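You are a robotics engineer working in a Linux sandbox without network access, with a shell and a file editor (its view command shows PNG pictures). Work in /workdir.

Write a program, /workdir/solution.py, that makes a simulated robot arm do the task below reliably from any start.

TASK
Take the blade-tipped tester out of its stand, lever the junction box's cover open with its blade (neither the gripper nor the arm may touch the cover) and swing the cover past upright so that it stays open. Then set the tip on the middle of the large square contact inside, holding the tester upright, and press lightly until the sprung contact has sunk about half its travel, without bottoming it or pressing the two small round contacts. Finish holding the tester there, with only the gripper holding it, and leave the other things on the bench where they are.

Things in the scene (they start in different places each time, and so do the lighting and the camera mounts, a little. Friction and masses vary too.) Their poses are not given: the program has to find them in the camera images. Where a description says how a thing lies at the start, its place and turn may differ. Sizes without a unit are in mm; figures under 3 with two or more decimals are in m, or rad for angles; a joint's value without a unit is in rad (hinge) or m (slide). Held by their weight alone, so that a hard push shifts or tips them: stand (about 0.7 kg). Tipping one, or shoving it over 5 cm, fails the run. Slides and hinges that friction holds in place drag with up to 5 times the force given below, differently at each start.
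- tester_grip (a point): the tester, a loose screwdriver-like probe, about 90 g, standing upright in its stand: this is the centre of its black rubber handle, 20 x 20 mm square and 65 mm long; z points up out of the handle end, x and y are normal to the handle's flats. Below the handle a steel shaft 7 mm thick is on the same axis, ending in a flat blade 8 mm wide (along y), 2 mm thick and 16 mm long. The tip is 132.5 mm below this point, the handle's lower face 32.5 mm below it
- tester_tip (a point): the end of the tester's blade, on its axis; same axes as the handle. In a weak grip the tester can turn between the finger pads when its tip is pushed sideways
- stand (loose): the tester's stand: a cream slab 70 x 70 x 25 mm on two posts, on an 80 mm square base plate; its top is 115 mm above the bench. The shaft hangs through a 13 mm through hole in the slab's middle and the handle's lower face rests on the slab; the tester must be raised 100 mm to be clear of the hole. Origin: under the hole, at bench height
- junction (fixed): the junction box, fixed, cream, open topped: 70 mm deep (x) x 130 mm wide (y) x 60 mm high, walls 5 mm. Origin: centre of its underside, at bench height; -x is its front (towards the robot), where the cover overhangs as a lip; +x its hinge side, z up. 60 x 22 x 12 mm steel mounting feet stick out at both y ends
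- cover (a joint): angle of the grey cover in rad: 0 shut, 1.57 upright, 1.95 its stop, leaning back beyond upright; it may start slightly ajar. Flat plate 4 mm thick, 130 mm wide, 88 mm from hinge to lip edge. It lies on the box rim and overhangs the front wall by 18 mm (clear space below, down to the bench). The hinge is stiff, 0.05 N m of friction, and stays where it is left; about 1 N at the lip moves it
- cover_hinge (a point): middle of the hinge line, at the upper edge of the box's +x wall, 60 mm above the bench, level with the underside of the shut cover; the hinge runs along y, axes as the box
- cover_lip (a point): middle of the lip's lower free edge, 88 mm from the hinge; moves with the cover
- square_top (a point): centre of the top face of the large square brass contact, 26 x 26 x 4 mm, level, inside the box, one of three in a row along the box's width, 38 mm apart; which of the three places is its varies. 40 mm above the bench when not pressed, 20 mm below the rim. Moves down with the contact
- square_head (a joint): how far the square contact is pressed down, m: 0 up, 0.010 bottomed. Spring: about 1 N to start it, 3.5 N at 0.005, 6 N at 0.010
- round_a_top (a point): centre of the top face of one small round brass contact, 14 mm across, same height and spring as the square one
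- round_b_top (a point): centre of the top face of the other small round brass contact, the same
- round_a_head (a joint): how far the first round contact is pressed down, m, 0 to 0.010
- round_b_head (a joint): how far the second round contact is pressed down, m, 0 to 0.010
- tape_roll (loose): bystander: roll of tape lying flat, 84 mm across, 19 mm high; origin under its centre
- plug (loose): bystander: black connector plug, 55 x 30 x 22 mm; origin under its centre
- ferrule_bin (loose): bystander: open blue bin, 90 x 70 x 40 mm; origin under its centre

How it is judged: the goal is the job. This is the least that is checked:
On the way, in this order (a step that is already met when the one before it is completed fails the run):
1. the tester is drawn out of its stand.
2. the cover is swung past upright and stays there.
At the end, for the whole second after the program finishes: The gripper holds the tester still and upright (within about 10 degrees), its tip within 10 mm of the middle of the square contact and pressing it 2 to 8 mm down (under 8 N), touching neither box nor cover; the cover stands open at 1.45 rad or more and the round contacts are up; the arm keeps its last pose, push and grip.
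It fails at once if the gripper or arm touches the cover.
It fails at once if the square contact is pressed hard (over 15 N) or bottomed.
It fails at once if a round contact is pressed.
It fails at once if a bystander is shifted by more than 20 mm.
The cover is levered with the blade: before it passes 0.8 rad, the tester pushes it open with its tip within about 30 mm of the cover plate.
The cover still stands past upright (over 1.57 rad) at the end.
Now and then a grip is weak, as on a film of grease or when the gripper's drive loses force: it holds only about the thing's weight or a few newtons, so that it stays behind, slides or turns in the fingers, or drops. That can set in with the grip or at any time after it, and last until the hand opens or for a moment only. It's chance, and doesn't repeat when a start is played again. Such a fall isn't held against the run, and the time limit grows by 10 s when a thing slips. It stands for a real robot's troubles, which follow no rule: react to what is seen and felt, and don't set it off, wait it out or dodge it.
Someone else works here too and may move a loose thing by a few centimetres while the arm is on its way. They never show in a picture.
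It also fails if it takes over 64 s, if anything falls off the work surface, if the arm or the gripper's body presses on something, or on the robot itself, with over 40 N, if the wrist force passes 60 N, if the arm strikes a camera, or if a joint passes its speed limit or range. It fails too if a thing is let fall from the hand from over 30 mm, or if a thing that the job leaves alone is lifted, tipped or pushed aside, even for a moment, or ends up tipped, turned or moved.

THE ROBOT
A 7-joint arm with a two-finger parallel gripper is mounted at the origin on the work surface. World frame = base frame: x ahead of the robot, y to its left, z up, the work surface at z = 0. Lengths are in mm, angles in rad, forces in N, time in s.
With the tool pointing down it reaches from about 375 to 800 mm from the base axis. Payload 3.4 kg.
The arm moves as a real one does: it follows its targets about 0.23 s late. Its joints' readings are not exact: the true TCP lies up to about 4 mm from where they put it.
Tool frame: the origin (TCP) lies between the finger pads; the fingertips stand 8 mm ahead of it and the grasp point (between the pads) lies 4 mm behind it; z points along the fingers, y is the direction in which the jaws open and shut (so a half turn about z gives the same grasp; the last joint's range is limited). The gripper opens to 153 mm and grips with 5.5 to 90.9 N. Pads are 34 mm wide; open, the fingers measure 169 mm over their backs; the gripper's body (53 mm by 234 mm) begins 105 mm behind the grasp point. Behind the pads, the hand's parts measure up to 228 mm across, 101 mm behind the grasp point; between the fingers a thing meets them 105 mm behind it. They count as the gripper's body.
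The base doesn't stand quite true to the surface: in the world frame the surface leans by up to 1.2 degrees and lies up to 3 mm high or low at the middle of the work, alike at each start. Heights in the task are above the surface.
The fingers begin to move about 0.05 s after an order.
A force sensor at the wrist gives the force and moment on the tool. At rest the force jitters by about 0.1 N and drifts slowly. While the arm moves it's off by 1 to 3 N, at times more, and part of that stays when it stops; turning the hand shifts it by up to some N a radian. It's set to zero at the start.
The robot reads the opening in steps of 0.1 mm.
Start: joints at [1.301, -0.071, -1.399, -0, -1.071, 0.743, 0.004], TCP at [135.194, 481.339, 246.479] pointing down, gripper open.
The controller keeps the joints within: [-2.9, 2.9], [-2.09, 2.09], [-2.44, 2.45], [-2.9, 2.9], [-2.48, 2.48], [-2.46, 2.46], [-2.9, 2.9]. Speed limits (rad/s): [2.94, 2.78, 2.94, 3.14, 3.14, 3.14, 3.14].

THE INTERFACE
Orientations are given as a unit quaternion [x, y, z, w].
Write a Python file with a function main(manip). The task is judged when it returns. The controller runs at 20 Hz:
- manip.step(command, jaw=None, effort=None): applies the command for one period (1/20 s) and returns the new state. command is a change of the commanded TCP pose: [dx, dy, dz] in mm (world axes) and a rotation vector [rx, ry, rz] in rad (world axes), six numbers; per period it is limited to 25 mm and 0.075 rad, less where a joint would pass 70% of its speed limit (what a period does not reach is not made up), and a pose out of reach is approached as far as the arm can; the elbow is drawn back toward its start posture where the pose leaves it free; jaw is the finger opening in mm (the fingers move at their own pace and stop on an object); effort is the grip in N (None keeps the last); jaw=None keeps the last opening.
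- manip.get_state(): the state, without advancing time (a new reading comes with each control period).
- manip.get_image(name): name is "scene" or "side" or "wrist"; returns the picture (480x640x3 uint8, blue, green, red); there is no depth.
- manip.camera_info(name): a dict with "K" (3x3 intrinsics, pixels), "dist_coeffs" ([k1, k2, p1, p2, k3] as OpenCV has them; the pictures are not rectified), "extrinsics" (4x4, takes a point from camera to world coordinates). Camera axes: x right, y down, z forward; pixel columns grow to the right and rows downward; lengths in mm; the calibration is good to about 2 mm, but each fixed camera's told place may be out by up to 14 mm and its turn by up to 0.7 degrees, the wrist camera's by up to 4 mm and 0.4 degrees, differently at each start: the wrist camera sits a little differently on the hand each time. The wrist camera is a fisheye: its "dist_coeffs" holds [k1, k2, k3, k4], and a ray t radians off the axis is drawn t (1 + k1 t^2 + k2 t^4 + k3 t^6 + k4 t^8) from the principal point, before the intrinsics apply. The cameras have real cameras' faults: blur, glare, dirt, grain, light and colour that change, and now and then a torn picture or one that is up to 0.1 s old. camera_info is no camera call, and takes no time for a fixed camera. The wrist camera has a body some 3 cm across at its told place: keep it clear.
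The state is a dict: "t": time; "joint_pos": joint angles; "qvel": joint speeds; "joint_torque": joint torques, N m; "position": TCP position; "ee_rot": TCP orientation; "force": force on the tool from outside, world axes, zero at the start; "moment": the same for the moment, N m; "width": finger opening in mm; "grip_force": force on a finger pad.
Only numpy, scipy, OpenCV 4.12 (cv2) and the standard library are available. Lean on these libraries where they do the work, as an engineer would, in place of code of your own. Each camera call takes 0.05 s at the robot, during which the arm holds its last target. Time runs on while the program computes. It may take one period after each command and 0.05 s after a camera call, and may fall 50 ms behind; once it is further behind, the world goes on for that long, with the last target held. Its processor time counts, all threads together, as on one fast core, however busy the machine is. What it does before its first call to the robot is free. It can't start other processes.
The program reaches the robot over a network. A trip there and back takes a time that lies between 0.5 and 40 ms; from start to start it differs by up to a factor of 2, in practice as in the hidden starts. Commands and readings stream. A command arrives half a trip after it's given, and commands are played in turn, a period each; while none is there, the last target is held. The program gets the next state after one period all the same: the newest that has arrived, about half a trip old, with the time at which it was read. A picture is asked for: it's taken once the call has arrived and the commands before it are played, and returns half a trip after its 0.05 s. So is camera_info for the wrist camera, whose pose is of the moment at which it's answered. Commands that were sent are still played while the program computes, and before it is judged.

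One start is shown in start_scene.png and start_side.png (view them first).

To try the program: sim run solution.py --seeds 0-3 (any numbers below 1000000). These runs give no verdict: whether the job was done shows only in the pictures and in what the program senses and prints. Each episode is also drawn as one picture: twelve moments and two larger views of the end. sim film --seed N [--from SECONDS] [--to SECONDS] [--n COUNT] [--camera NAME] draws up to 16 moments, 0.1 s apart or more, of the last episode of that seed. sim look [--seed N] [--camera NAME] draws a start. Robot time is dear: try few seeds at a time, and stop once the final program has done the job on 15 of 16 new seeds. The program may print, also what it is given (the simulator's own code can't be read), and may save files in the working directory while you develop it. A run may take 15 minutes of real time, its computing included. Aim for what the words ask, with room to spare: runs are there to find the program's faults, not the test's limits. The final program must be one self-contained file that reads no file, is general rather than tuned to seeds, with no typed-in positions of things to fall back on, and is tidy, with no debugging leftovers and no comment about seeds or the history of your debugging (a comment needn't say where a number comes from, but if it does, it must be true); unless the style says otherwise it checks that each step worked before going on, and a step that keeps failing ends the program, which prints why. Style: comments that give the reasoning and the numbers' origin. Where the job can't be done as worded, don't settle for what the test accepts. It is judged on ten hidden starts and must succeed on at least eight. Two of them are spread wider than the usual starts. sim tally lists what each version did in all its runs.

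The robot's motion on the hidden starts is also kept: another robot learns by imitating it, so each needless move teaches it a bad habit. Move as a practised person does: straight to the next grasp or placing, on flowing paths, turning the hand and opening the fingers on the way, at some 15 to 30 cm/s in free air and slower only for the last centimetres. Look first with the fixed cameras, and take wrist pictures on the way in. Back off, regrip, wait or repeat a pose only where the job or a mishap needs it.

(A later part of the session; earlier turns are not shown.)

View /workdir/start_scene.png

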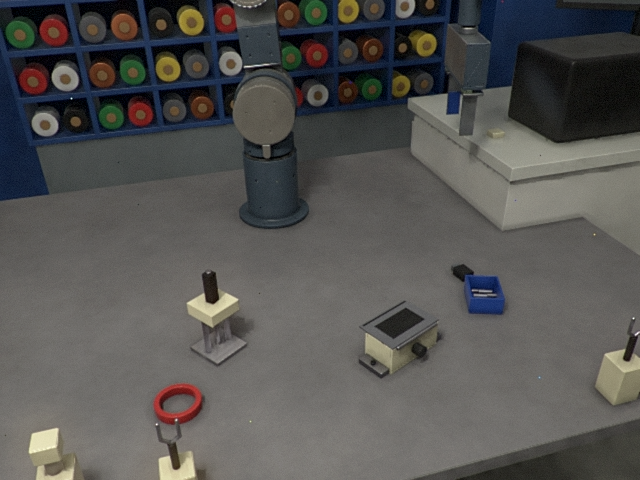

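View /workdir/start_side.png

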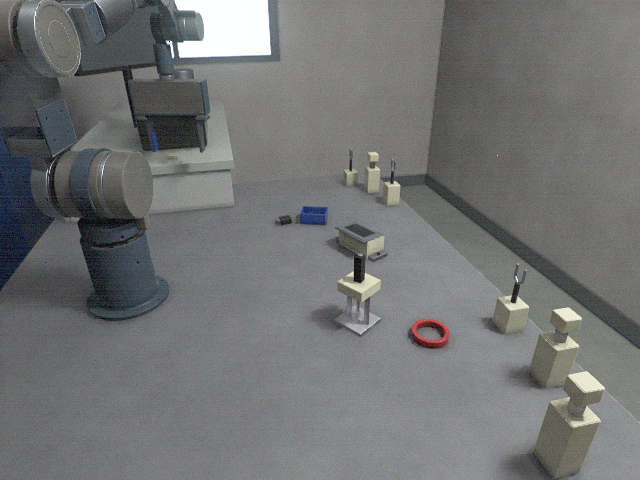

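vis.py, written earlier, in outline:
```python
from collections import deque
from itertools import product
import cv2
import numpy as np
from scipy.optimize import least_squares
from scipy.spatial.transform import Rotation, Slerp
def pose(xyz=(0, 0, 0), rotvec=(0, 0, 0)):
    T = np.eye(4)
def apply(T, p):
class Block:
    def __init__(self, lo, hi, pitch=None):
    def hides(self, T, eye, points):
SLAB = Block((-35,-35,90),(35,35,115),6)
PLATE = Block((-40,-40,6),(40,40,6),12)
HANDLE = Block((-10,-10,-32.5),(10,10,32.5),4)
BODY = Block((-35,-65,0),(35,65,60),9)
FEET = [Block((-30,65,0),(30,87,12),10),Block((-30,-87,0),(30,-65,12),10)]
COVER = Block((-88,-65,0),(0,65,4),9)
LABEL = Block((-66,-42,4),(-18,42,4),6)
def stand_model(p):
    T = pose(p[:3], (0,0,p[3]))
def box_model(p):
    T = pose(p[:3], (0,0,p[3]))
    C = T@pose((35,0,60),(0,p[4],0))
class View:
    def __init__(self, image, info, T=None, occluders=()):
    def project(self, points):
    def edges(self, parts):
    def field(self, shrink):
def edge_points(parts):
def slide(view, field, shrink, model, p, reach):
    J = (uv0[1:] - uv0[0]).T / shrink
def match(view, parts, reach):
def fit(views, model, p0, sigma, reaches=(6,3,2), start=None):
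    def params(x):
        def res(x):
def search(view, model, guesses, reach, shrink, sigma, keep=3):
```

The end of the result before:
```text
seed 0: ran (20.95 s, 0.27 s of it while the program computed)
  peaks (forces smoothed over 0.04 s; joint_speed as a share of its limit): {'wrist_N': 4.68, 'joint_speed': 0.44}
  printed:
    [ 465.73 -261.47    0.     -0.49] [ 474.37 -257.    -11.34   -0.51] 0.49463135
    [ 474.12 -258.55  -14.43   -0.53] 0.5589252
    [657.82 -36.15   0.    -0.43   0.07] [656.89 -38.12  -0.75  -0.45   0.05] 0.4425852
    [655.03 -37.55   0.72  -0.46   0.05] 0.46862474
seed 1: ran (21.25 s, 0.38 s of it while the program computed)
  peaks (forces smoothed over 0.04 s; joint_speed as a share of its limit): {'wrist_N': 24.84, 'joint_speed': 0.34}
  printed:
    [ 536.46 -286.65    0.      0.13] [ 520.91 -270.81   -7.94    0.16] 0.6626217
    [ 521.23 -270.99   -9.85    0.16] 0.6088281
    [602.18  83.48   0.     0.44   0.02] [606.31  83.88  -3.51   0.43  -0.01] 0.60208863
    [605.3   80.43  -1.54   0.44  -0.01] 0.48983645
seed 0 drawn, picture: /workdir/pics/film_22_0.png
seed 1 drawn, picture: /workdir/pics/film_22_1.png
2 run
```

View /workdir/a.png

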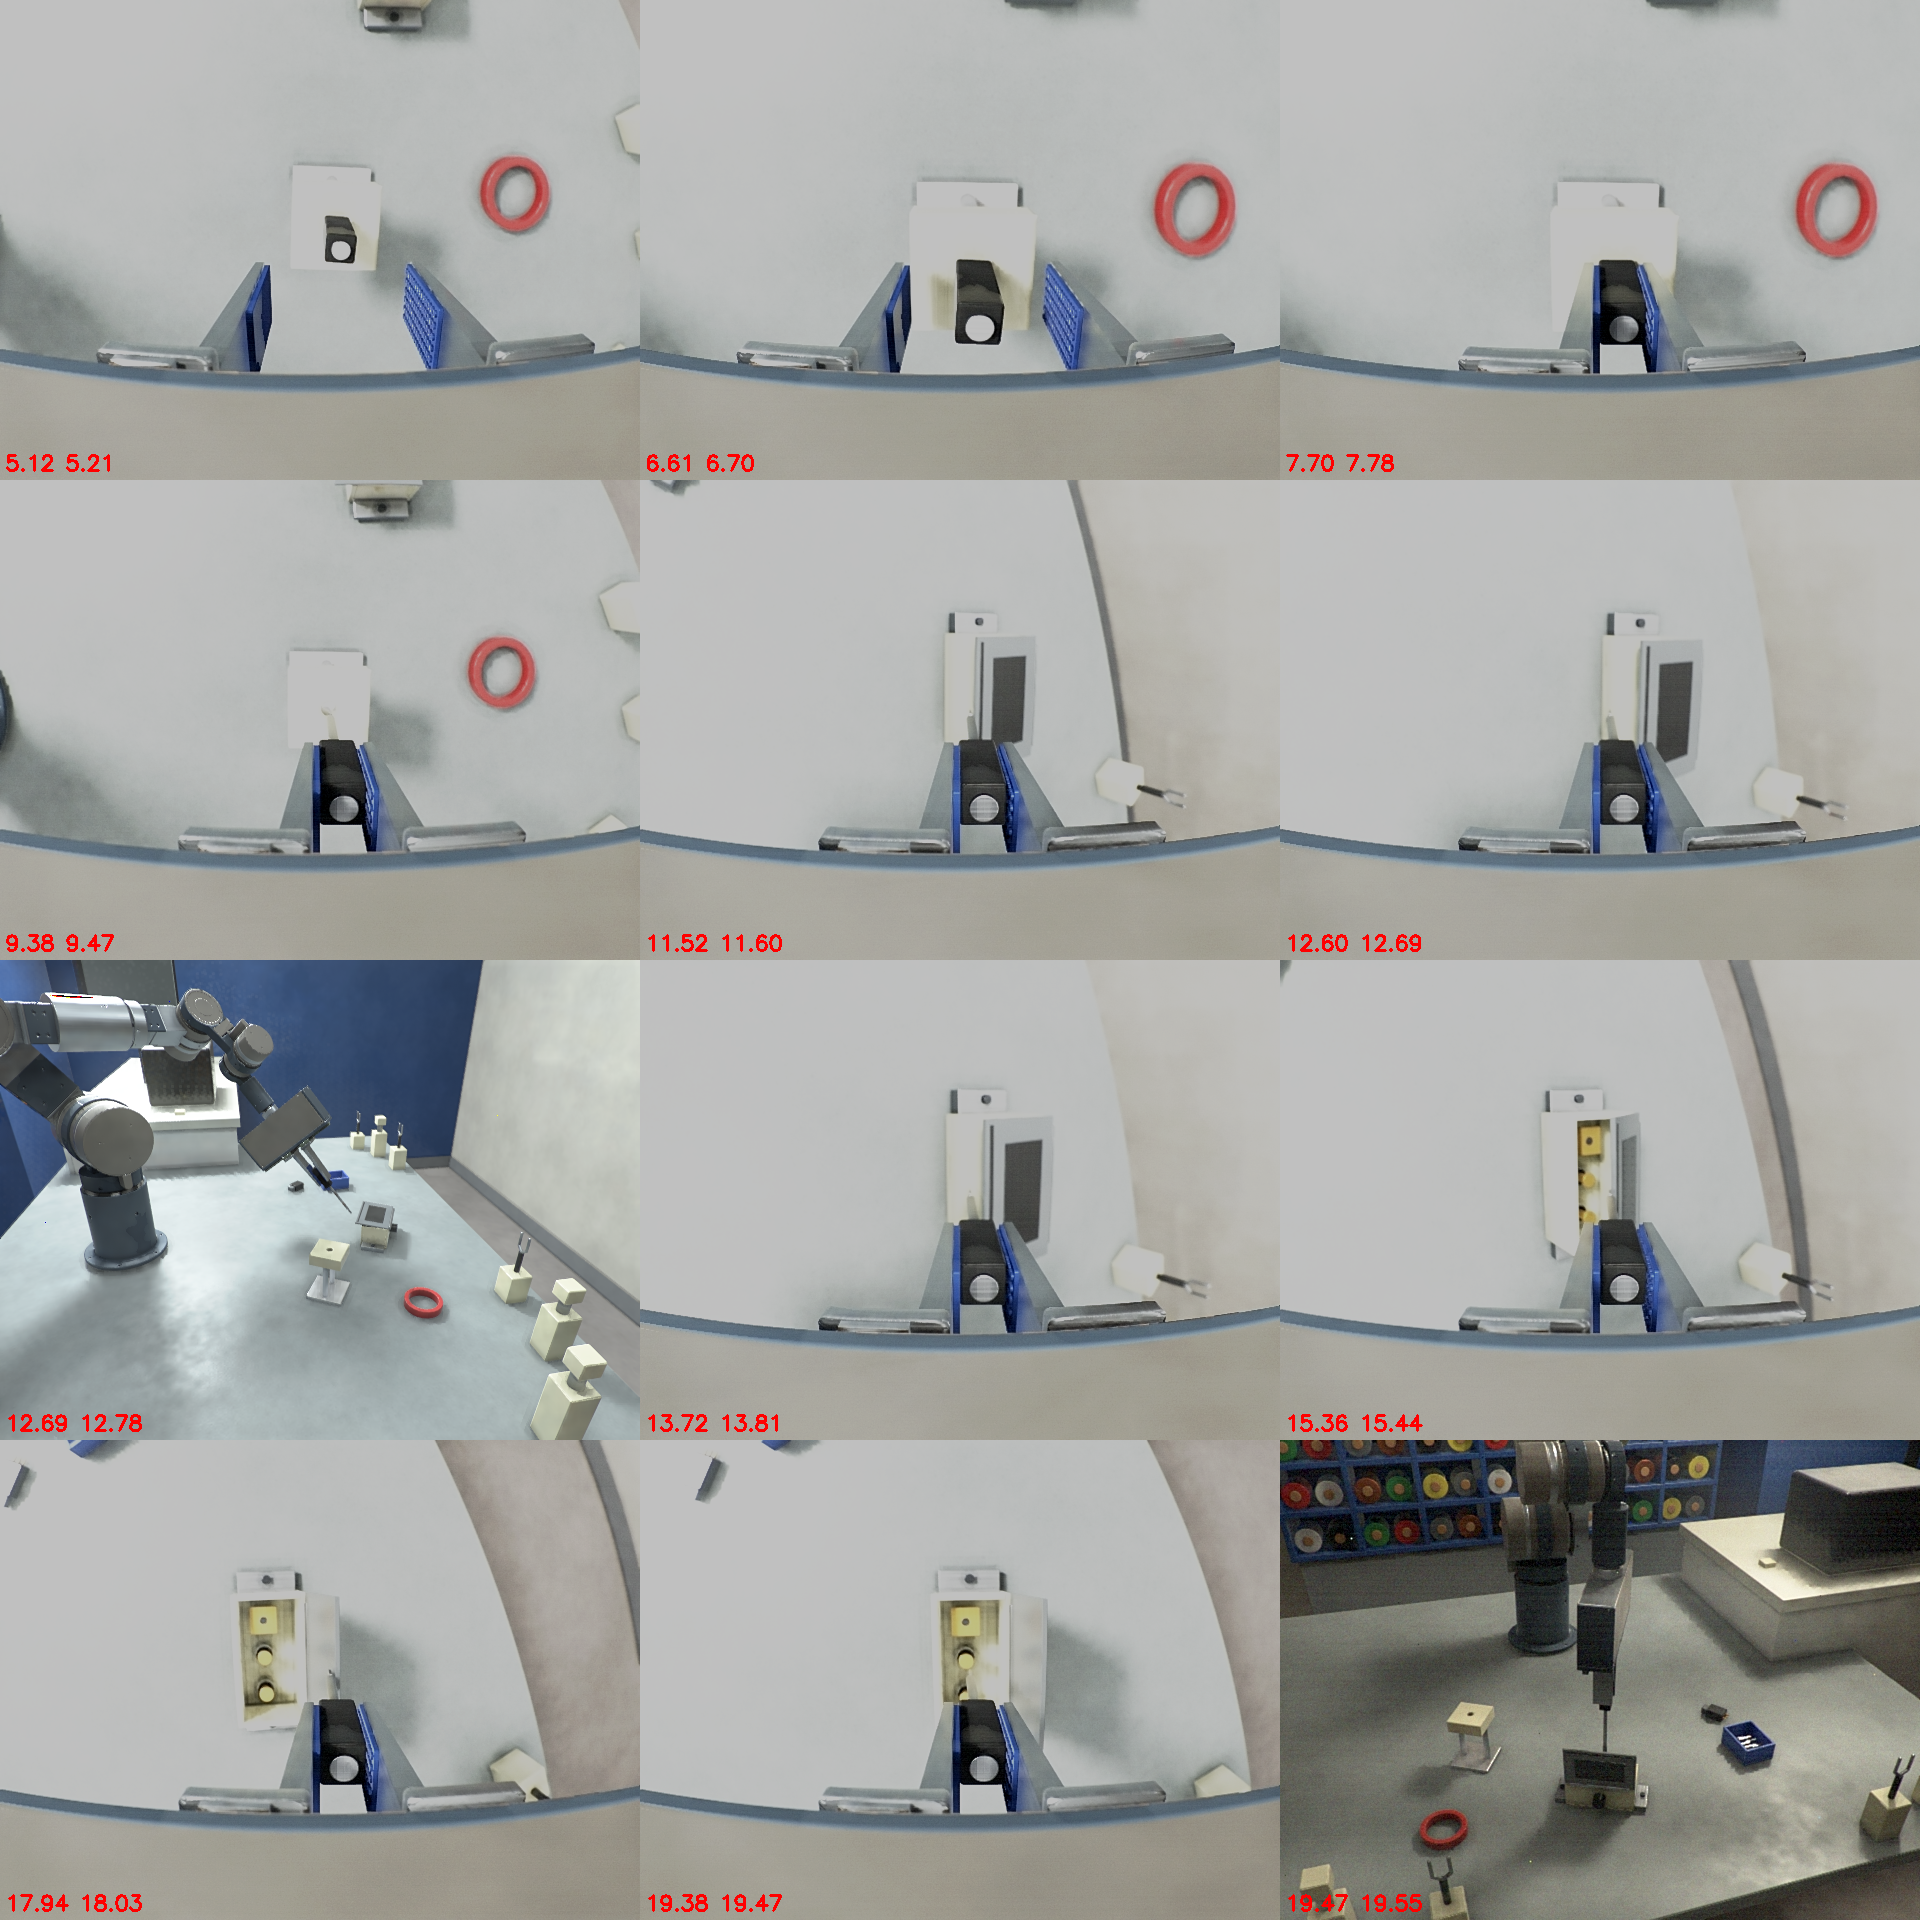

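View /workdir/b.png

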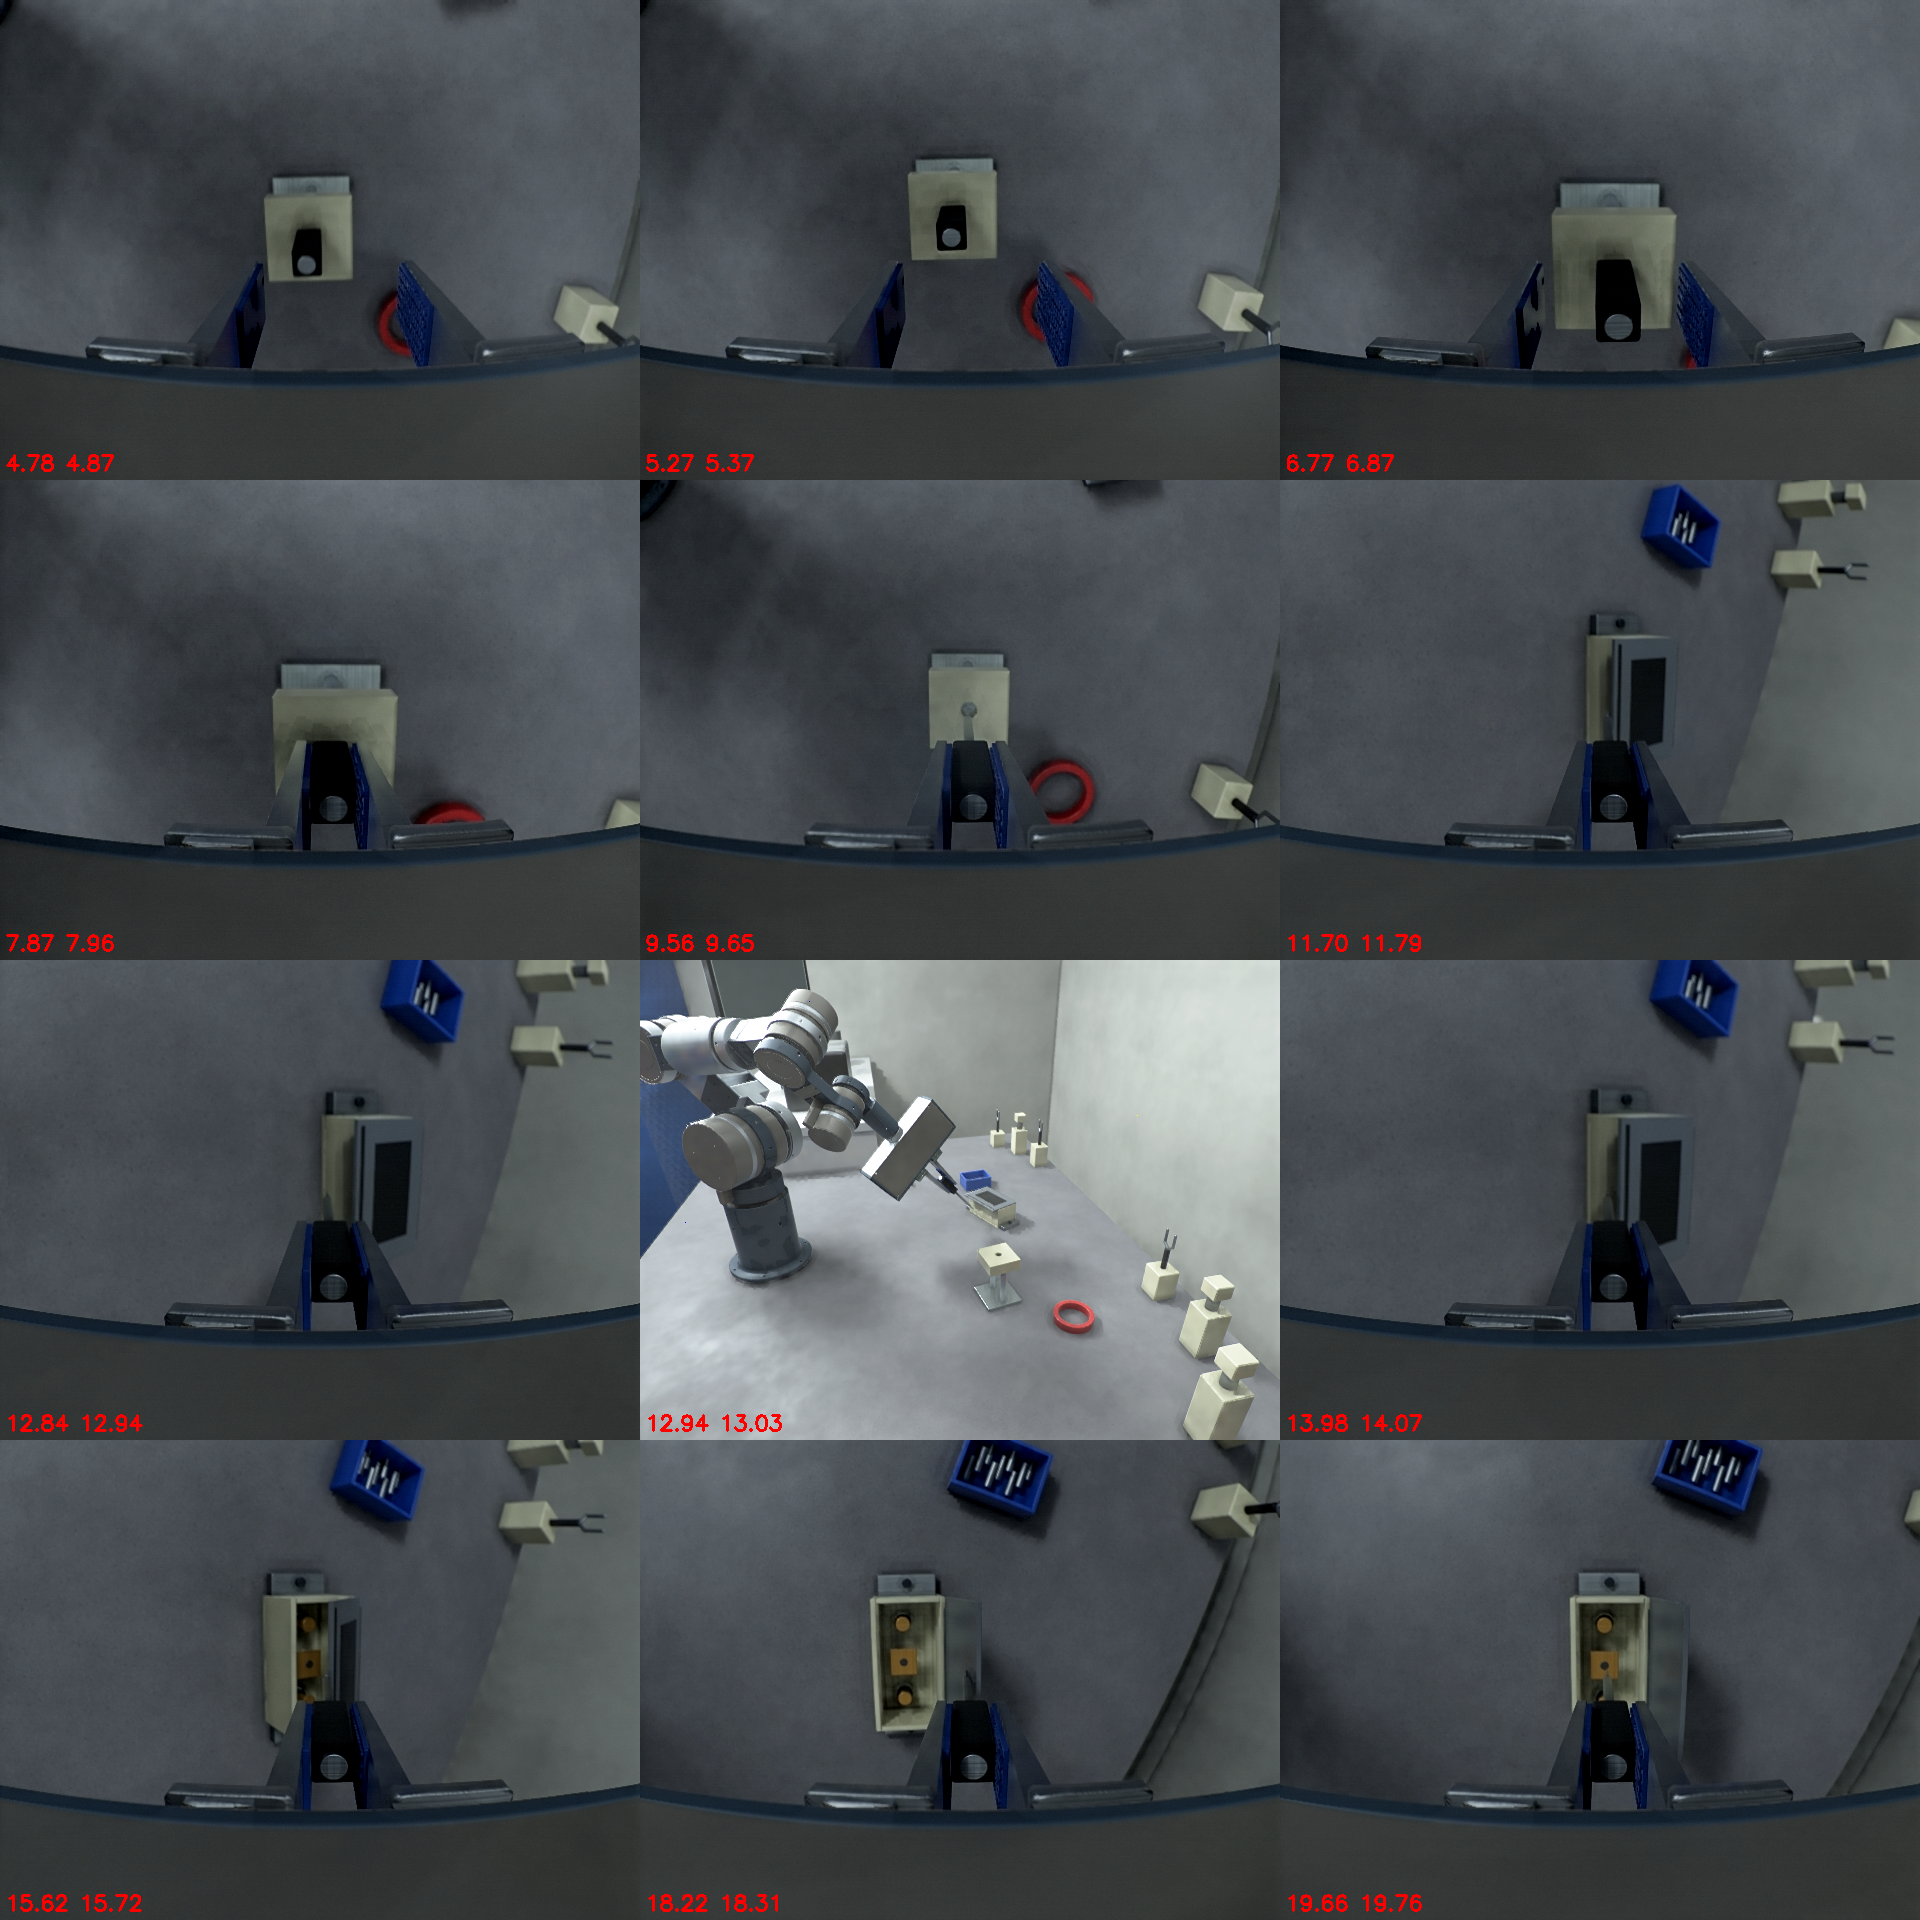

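```bash
cd /workdir; python3 -c "import matplotlib" ; cat > plot.py <<'E'
import pickle,sys,cv2,numpy as np
def panel(t,Y,name,W=1800,H=230):
    im=np.full((H,W,3),255,np.uint8); Y=np.array(Y).reshape(len(t),-1); lo,hi=Y.min(),Y.max()+1e-6
    X=lambda t:(50+(t-T0)/(T1-T0)*(W-60)); Z=lambda y:H-15-(y-lo)/(hi-lo)*(H-30)
    for k in range(int(T0),int(T1)+1): cv2.line(im,(int(X(k)),0),(int(X(k)),H),(225,)*3); cv2.putText(im,str(k),(int(X(k)),H-2),0,.4,(0,0,0))
    for y in np.linspace(lo,hi,6): cv2.line(im,(50,int(Z(y))),(W,int(Z(y))),(225,)*3); cv2.putText(im,'%.2f'%y,(0,int(Z(y))),0,.4,(0,0,0))
    for y,c in zip(Y.T,[(0,0,255),(0,160,0),(255,0,0),(0,0,0),(200,0,200),(0,170,200),(200,200,0)]):
        cv2.polylines(im,[np.c_[X(t),Z(y)].astype(np.int32)],0,c,1,cv2.LINE_AA)
    cv2.putText(im,name,(60,15),0,.5,(0,0,0)); return im
P=[]
for sd in sys.argv[1].split(','):
    S=pickle.load(open('d/r%s.pk'%sd,'rb'))['states']
    if len(sys.argv)>3: S=[s for s in S if s['t']>S[-1]['t']-float(sys.argv[3])]
    t=np.array([s['t'] for s in S]); T0,T1=t[0],t[-1]
    P+=[panel(t,[s[k][2] if k=='position' else s[k] for s in S],sd+' '+k) for k in sys.argv[2].split(',')]
cv2.imwrite('p.png',np.vstack(P))
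E
python3 plot.py 0,1 force,moment,joint_pos,grip_force
cat > t2.py <<'E'
from vis import *
import pickle
np.set_printoptions(precision=2,suppress=True,linewidth=200)
def tcp(s): return pose(s['position'],Rotation.from_quat(s['ee_rot']).as_rotvec())
rows=[]
for sd,s0,b0 in((0,[474.37,-257.,-11.34,-0.51],[655.03,-37.55,0.72,-0.46,0.05]),(1,[521.23,-270.99,-9.85,0.16],[605.3,80.43,-1.54,0.44,-0.01])):
    o=pickle.load(open('d/r%d.pk'%sd,'rb')); I=o['info']['wrist']; mount=inv(tcp(o['imgs'][0][1]))@I['extrinsics']
    V=[View(im,I,tcp(b)@mount) for n,a,b,im in o['imgs'] if n=='wrist']
    S=o['states']; print('drift',o['imgs'][0][1]['position']+sum(s['cmd'][:3] for s in S)-S[-1]['position'], S[-1]['width'])
    print([ (round(s['t'],2),round(s['width'],1),round(s['grip_force'],1)) for s in S if s['jaw']==0][:20])
    print(np.array([s['position'][0]-S[-1]['position'][0] for s in S[-24:]]),np.array([s['cmd'][0] for s in S[-24:]]))
    r=[]
    for k,m,p,sg in((2,stand_model,s0,[9,9,9,.1]),(3,stand_model,s0,[9,9,9,.1]),(7,box_model,b0,[9,9,9,.1,.1]),(10,box_model,b0[:4]+[1.75],[9,9,9,.1,.1])):
        p,q=fit([V[k]],m,p,sg); print(p,q)
        im=cv2.resize(V[k].image,None,fx=3,fy=3,interpolation=cv2.INTER_CUBIC); draw(V[k],m(p),im,3,(0,0,255)); r.append(im[360:1080,660:1260])
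    rows.append(np.hstack(r))
cv2.imwrite('a.png',np.vstack(rows))
E
python3 t2.py
```

View /workdir/p.png

View /workdir/a.png

```text
drift [ 0.32 -0.15 -0.29] 19.516000000000002
[(6.75, 70.0, 0.0), (6.8, 69.1, 0.0), (6.85, 62.5, 0.0), (6.9, 53.0, 0.0), (6.95, 42.4, 0.0), (7.0, 31.4, 0.0), (7.05, 20.5, 0.4), (7.1, 19.5, 59.9), (7.15, 19.5, 59.9), (7.2, 19.5, 59.9), (7.25, 19.5, 59.9), (7.3, 19.5, 59.9), (7.35, 19.5, 59.9), (7.4, 19.5, 59.9), (7.45, 19.5, 59.9), (7.5, 19.5, 59.9), (7.55, 19.5, 59.9), (7.6, 19.5, 59.9), (7.65, 19.5, 59.9), (7.7, 19.5, 59.9)]
[25.38 25.25 24.55 23.38 21.52 18.98 16.19 13.42 10.77  8.33  6.2   4.47  3.18  2.24  1.58  1.13  0.84  0.64  0.49  0.37  0.26  0.16  0.07  0.  ] [-2.43 -3.03 -3.64 -3.64 -3.03 -2.43 -1.82 -1.21 -0.61  0.    0.    0.    0.    0.    0.    0.    0.    0.    0.    0.    0.    0.    0.    0.  ]
[ 473.88 -258.43  -17.32   -0.51] 0.56305975
[ 474.13 -258.53  -14.46   -0.53] 0.5470134
[655.01 -37.54   0.8   -0.45   0.05] 0.47402862
[655.86 -36.31   2.13  -0.44   1.71] 0.39304948
drift [ 0.07 -0.01 -0.43] 19.516000000000002
[(6.92, 70.0, 0.0), (6.97, 69.7, 0.0), (7.02, 63.9, 0.0), (7.07, 54.6, 0.0), (7.12, 44.1, 0.0), (7.17, 33.3, 0.0), (7.22, 22.3, 0.3), (7.27, 19.5, 59.7), (7.32, 19.5, 59.7), (7.37, 19.5, 59.7), (7.42, 19.6, 45.0), (7.47, 19.9, 9.5), (7.52, 20.0, 6.7), (7.57, 20.0, 6.4), (7.62, 20.0, 6.4), (7.67, 20.0, 6.4), (7.72, 20.0, 6.4), (7.77, 20.0, 6.4), (7.82, 20.0, 6.4), (7.87, 20.0, 6.4)]
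[25.38 25.26 24.75 23.61 21.95 19.51 16.67 13.81 11.07  8.54  6.31  4.49  3.11  2.12  1.42  0.93  0.57  0.31  0.11 -0.07 -0.2  -0.17 -0.08  0.  ] [-2.44 -3.05 -3.67 -3.67 -3.05 -2.44 -1.83 -1.22 -0.61  0.    0.    0.    0.    0.    0.    0.    0.    0.    0.    0.    0.    0.    0.    0.  ]
[ 520.93 -271.18   -9.47    0.16] 0.6815735
[ 521.24 -271.05   -9.99    0.16] 0.60950935
[604.96  80.3   -1.21   0.44  -0.01] 0.49500838
[605.98  79.13 -11.2    0.44   1.79] 0.65233344
Traceback (most recent call last):
  File "<string>", line 1, in <module>
    import matplotlib
ModuleNotFoundError: No module named 'matplotlib'
```

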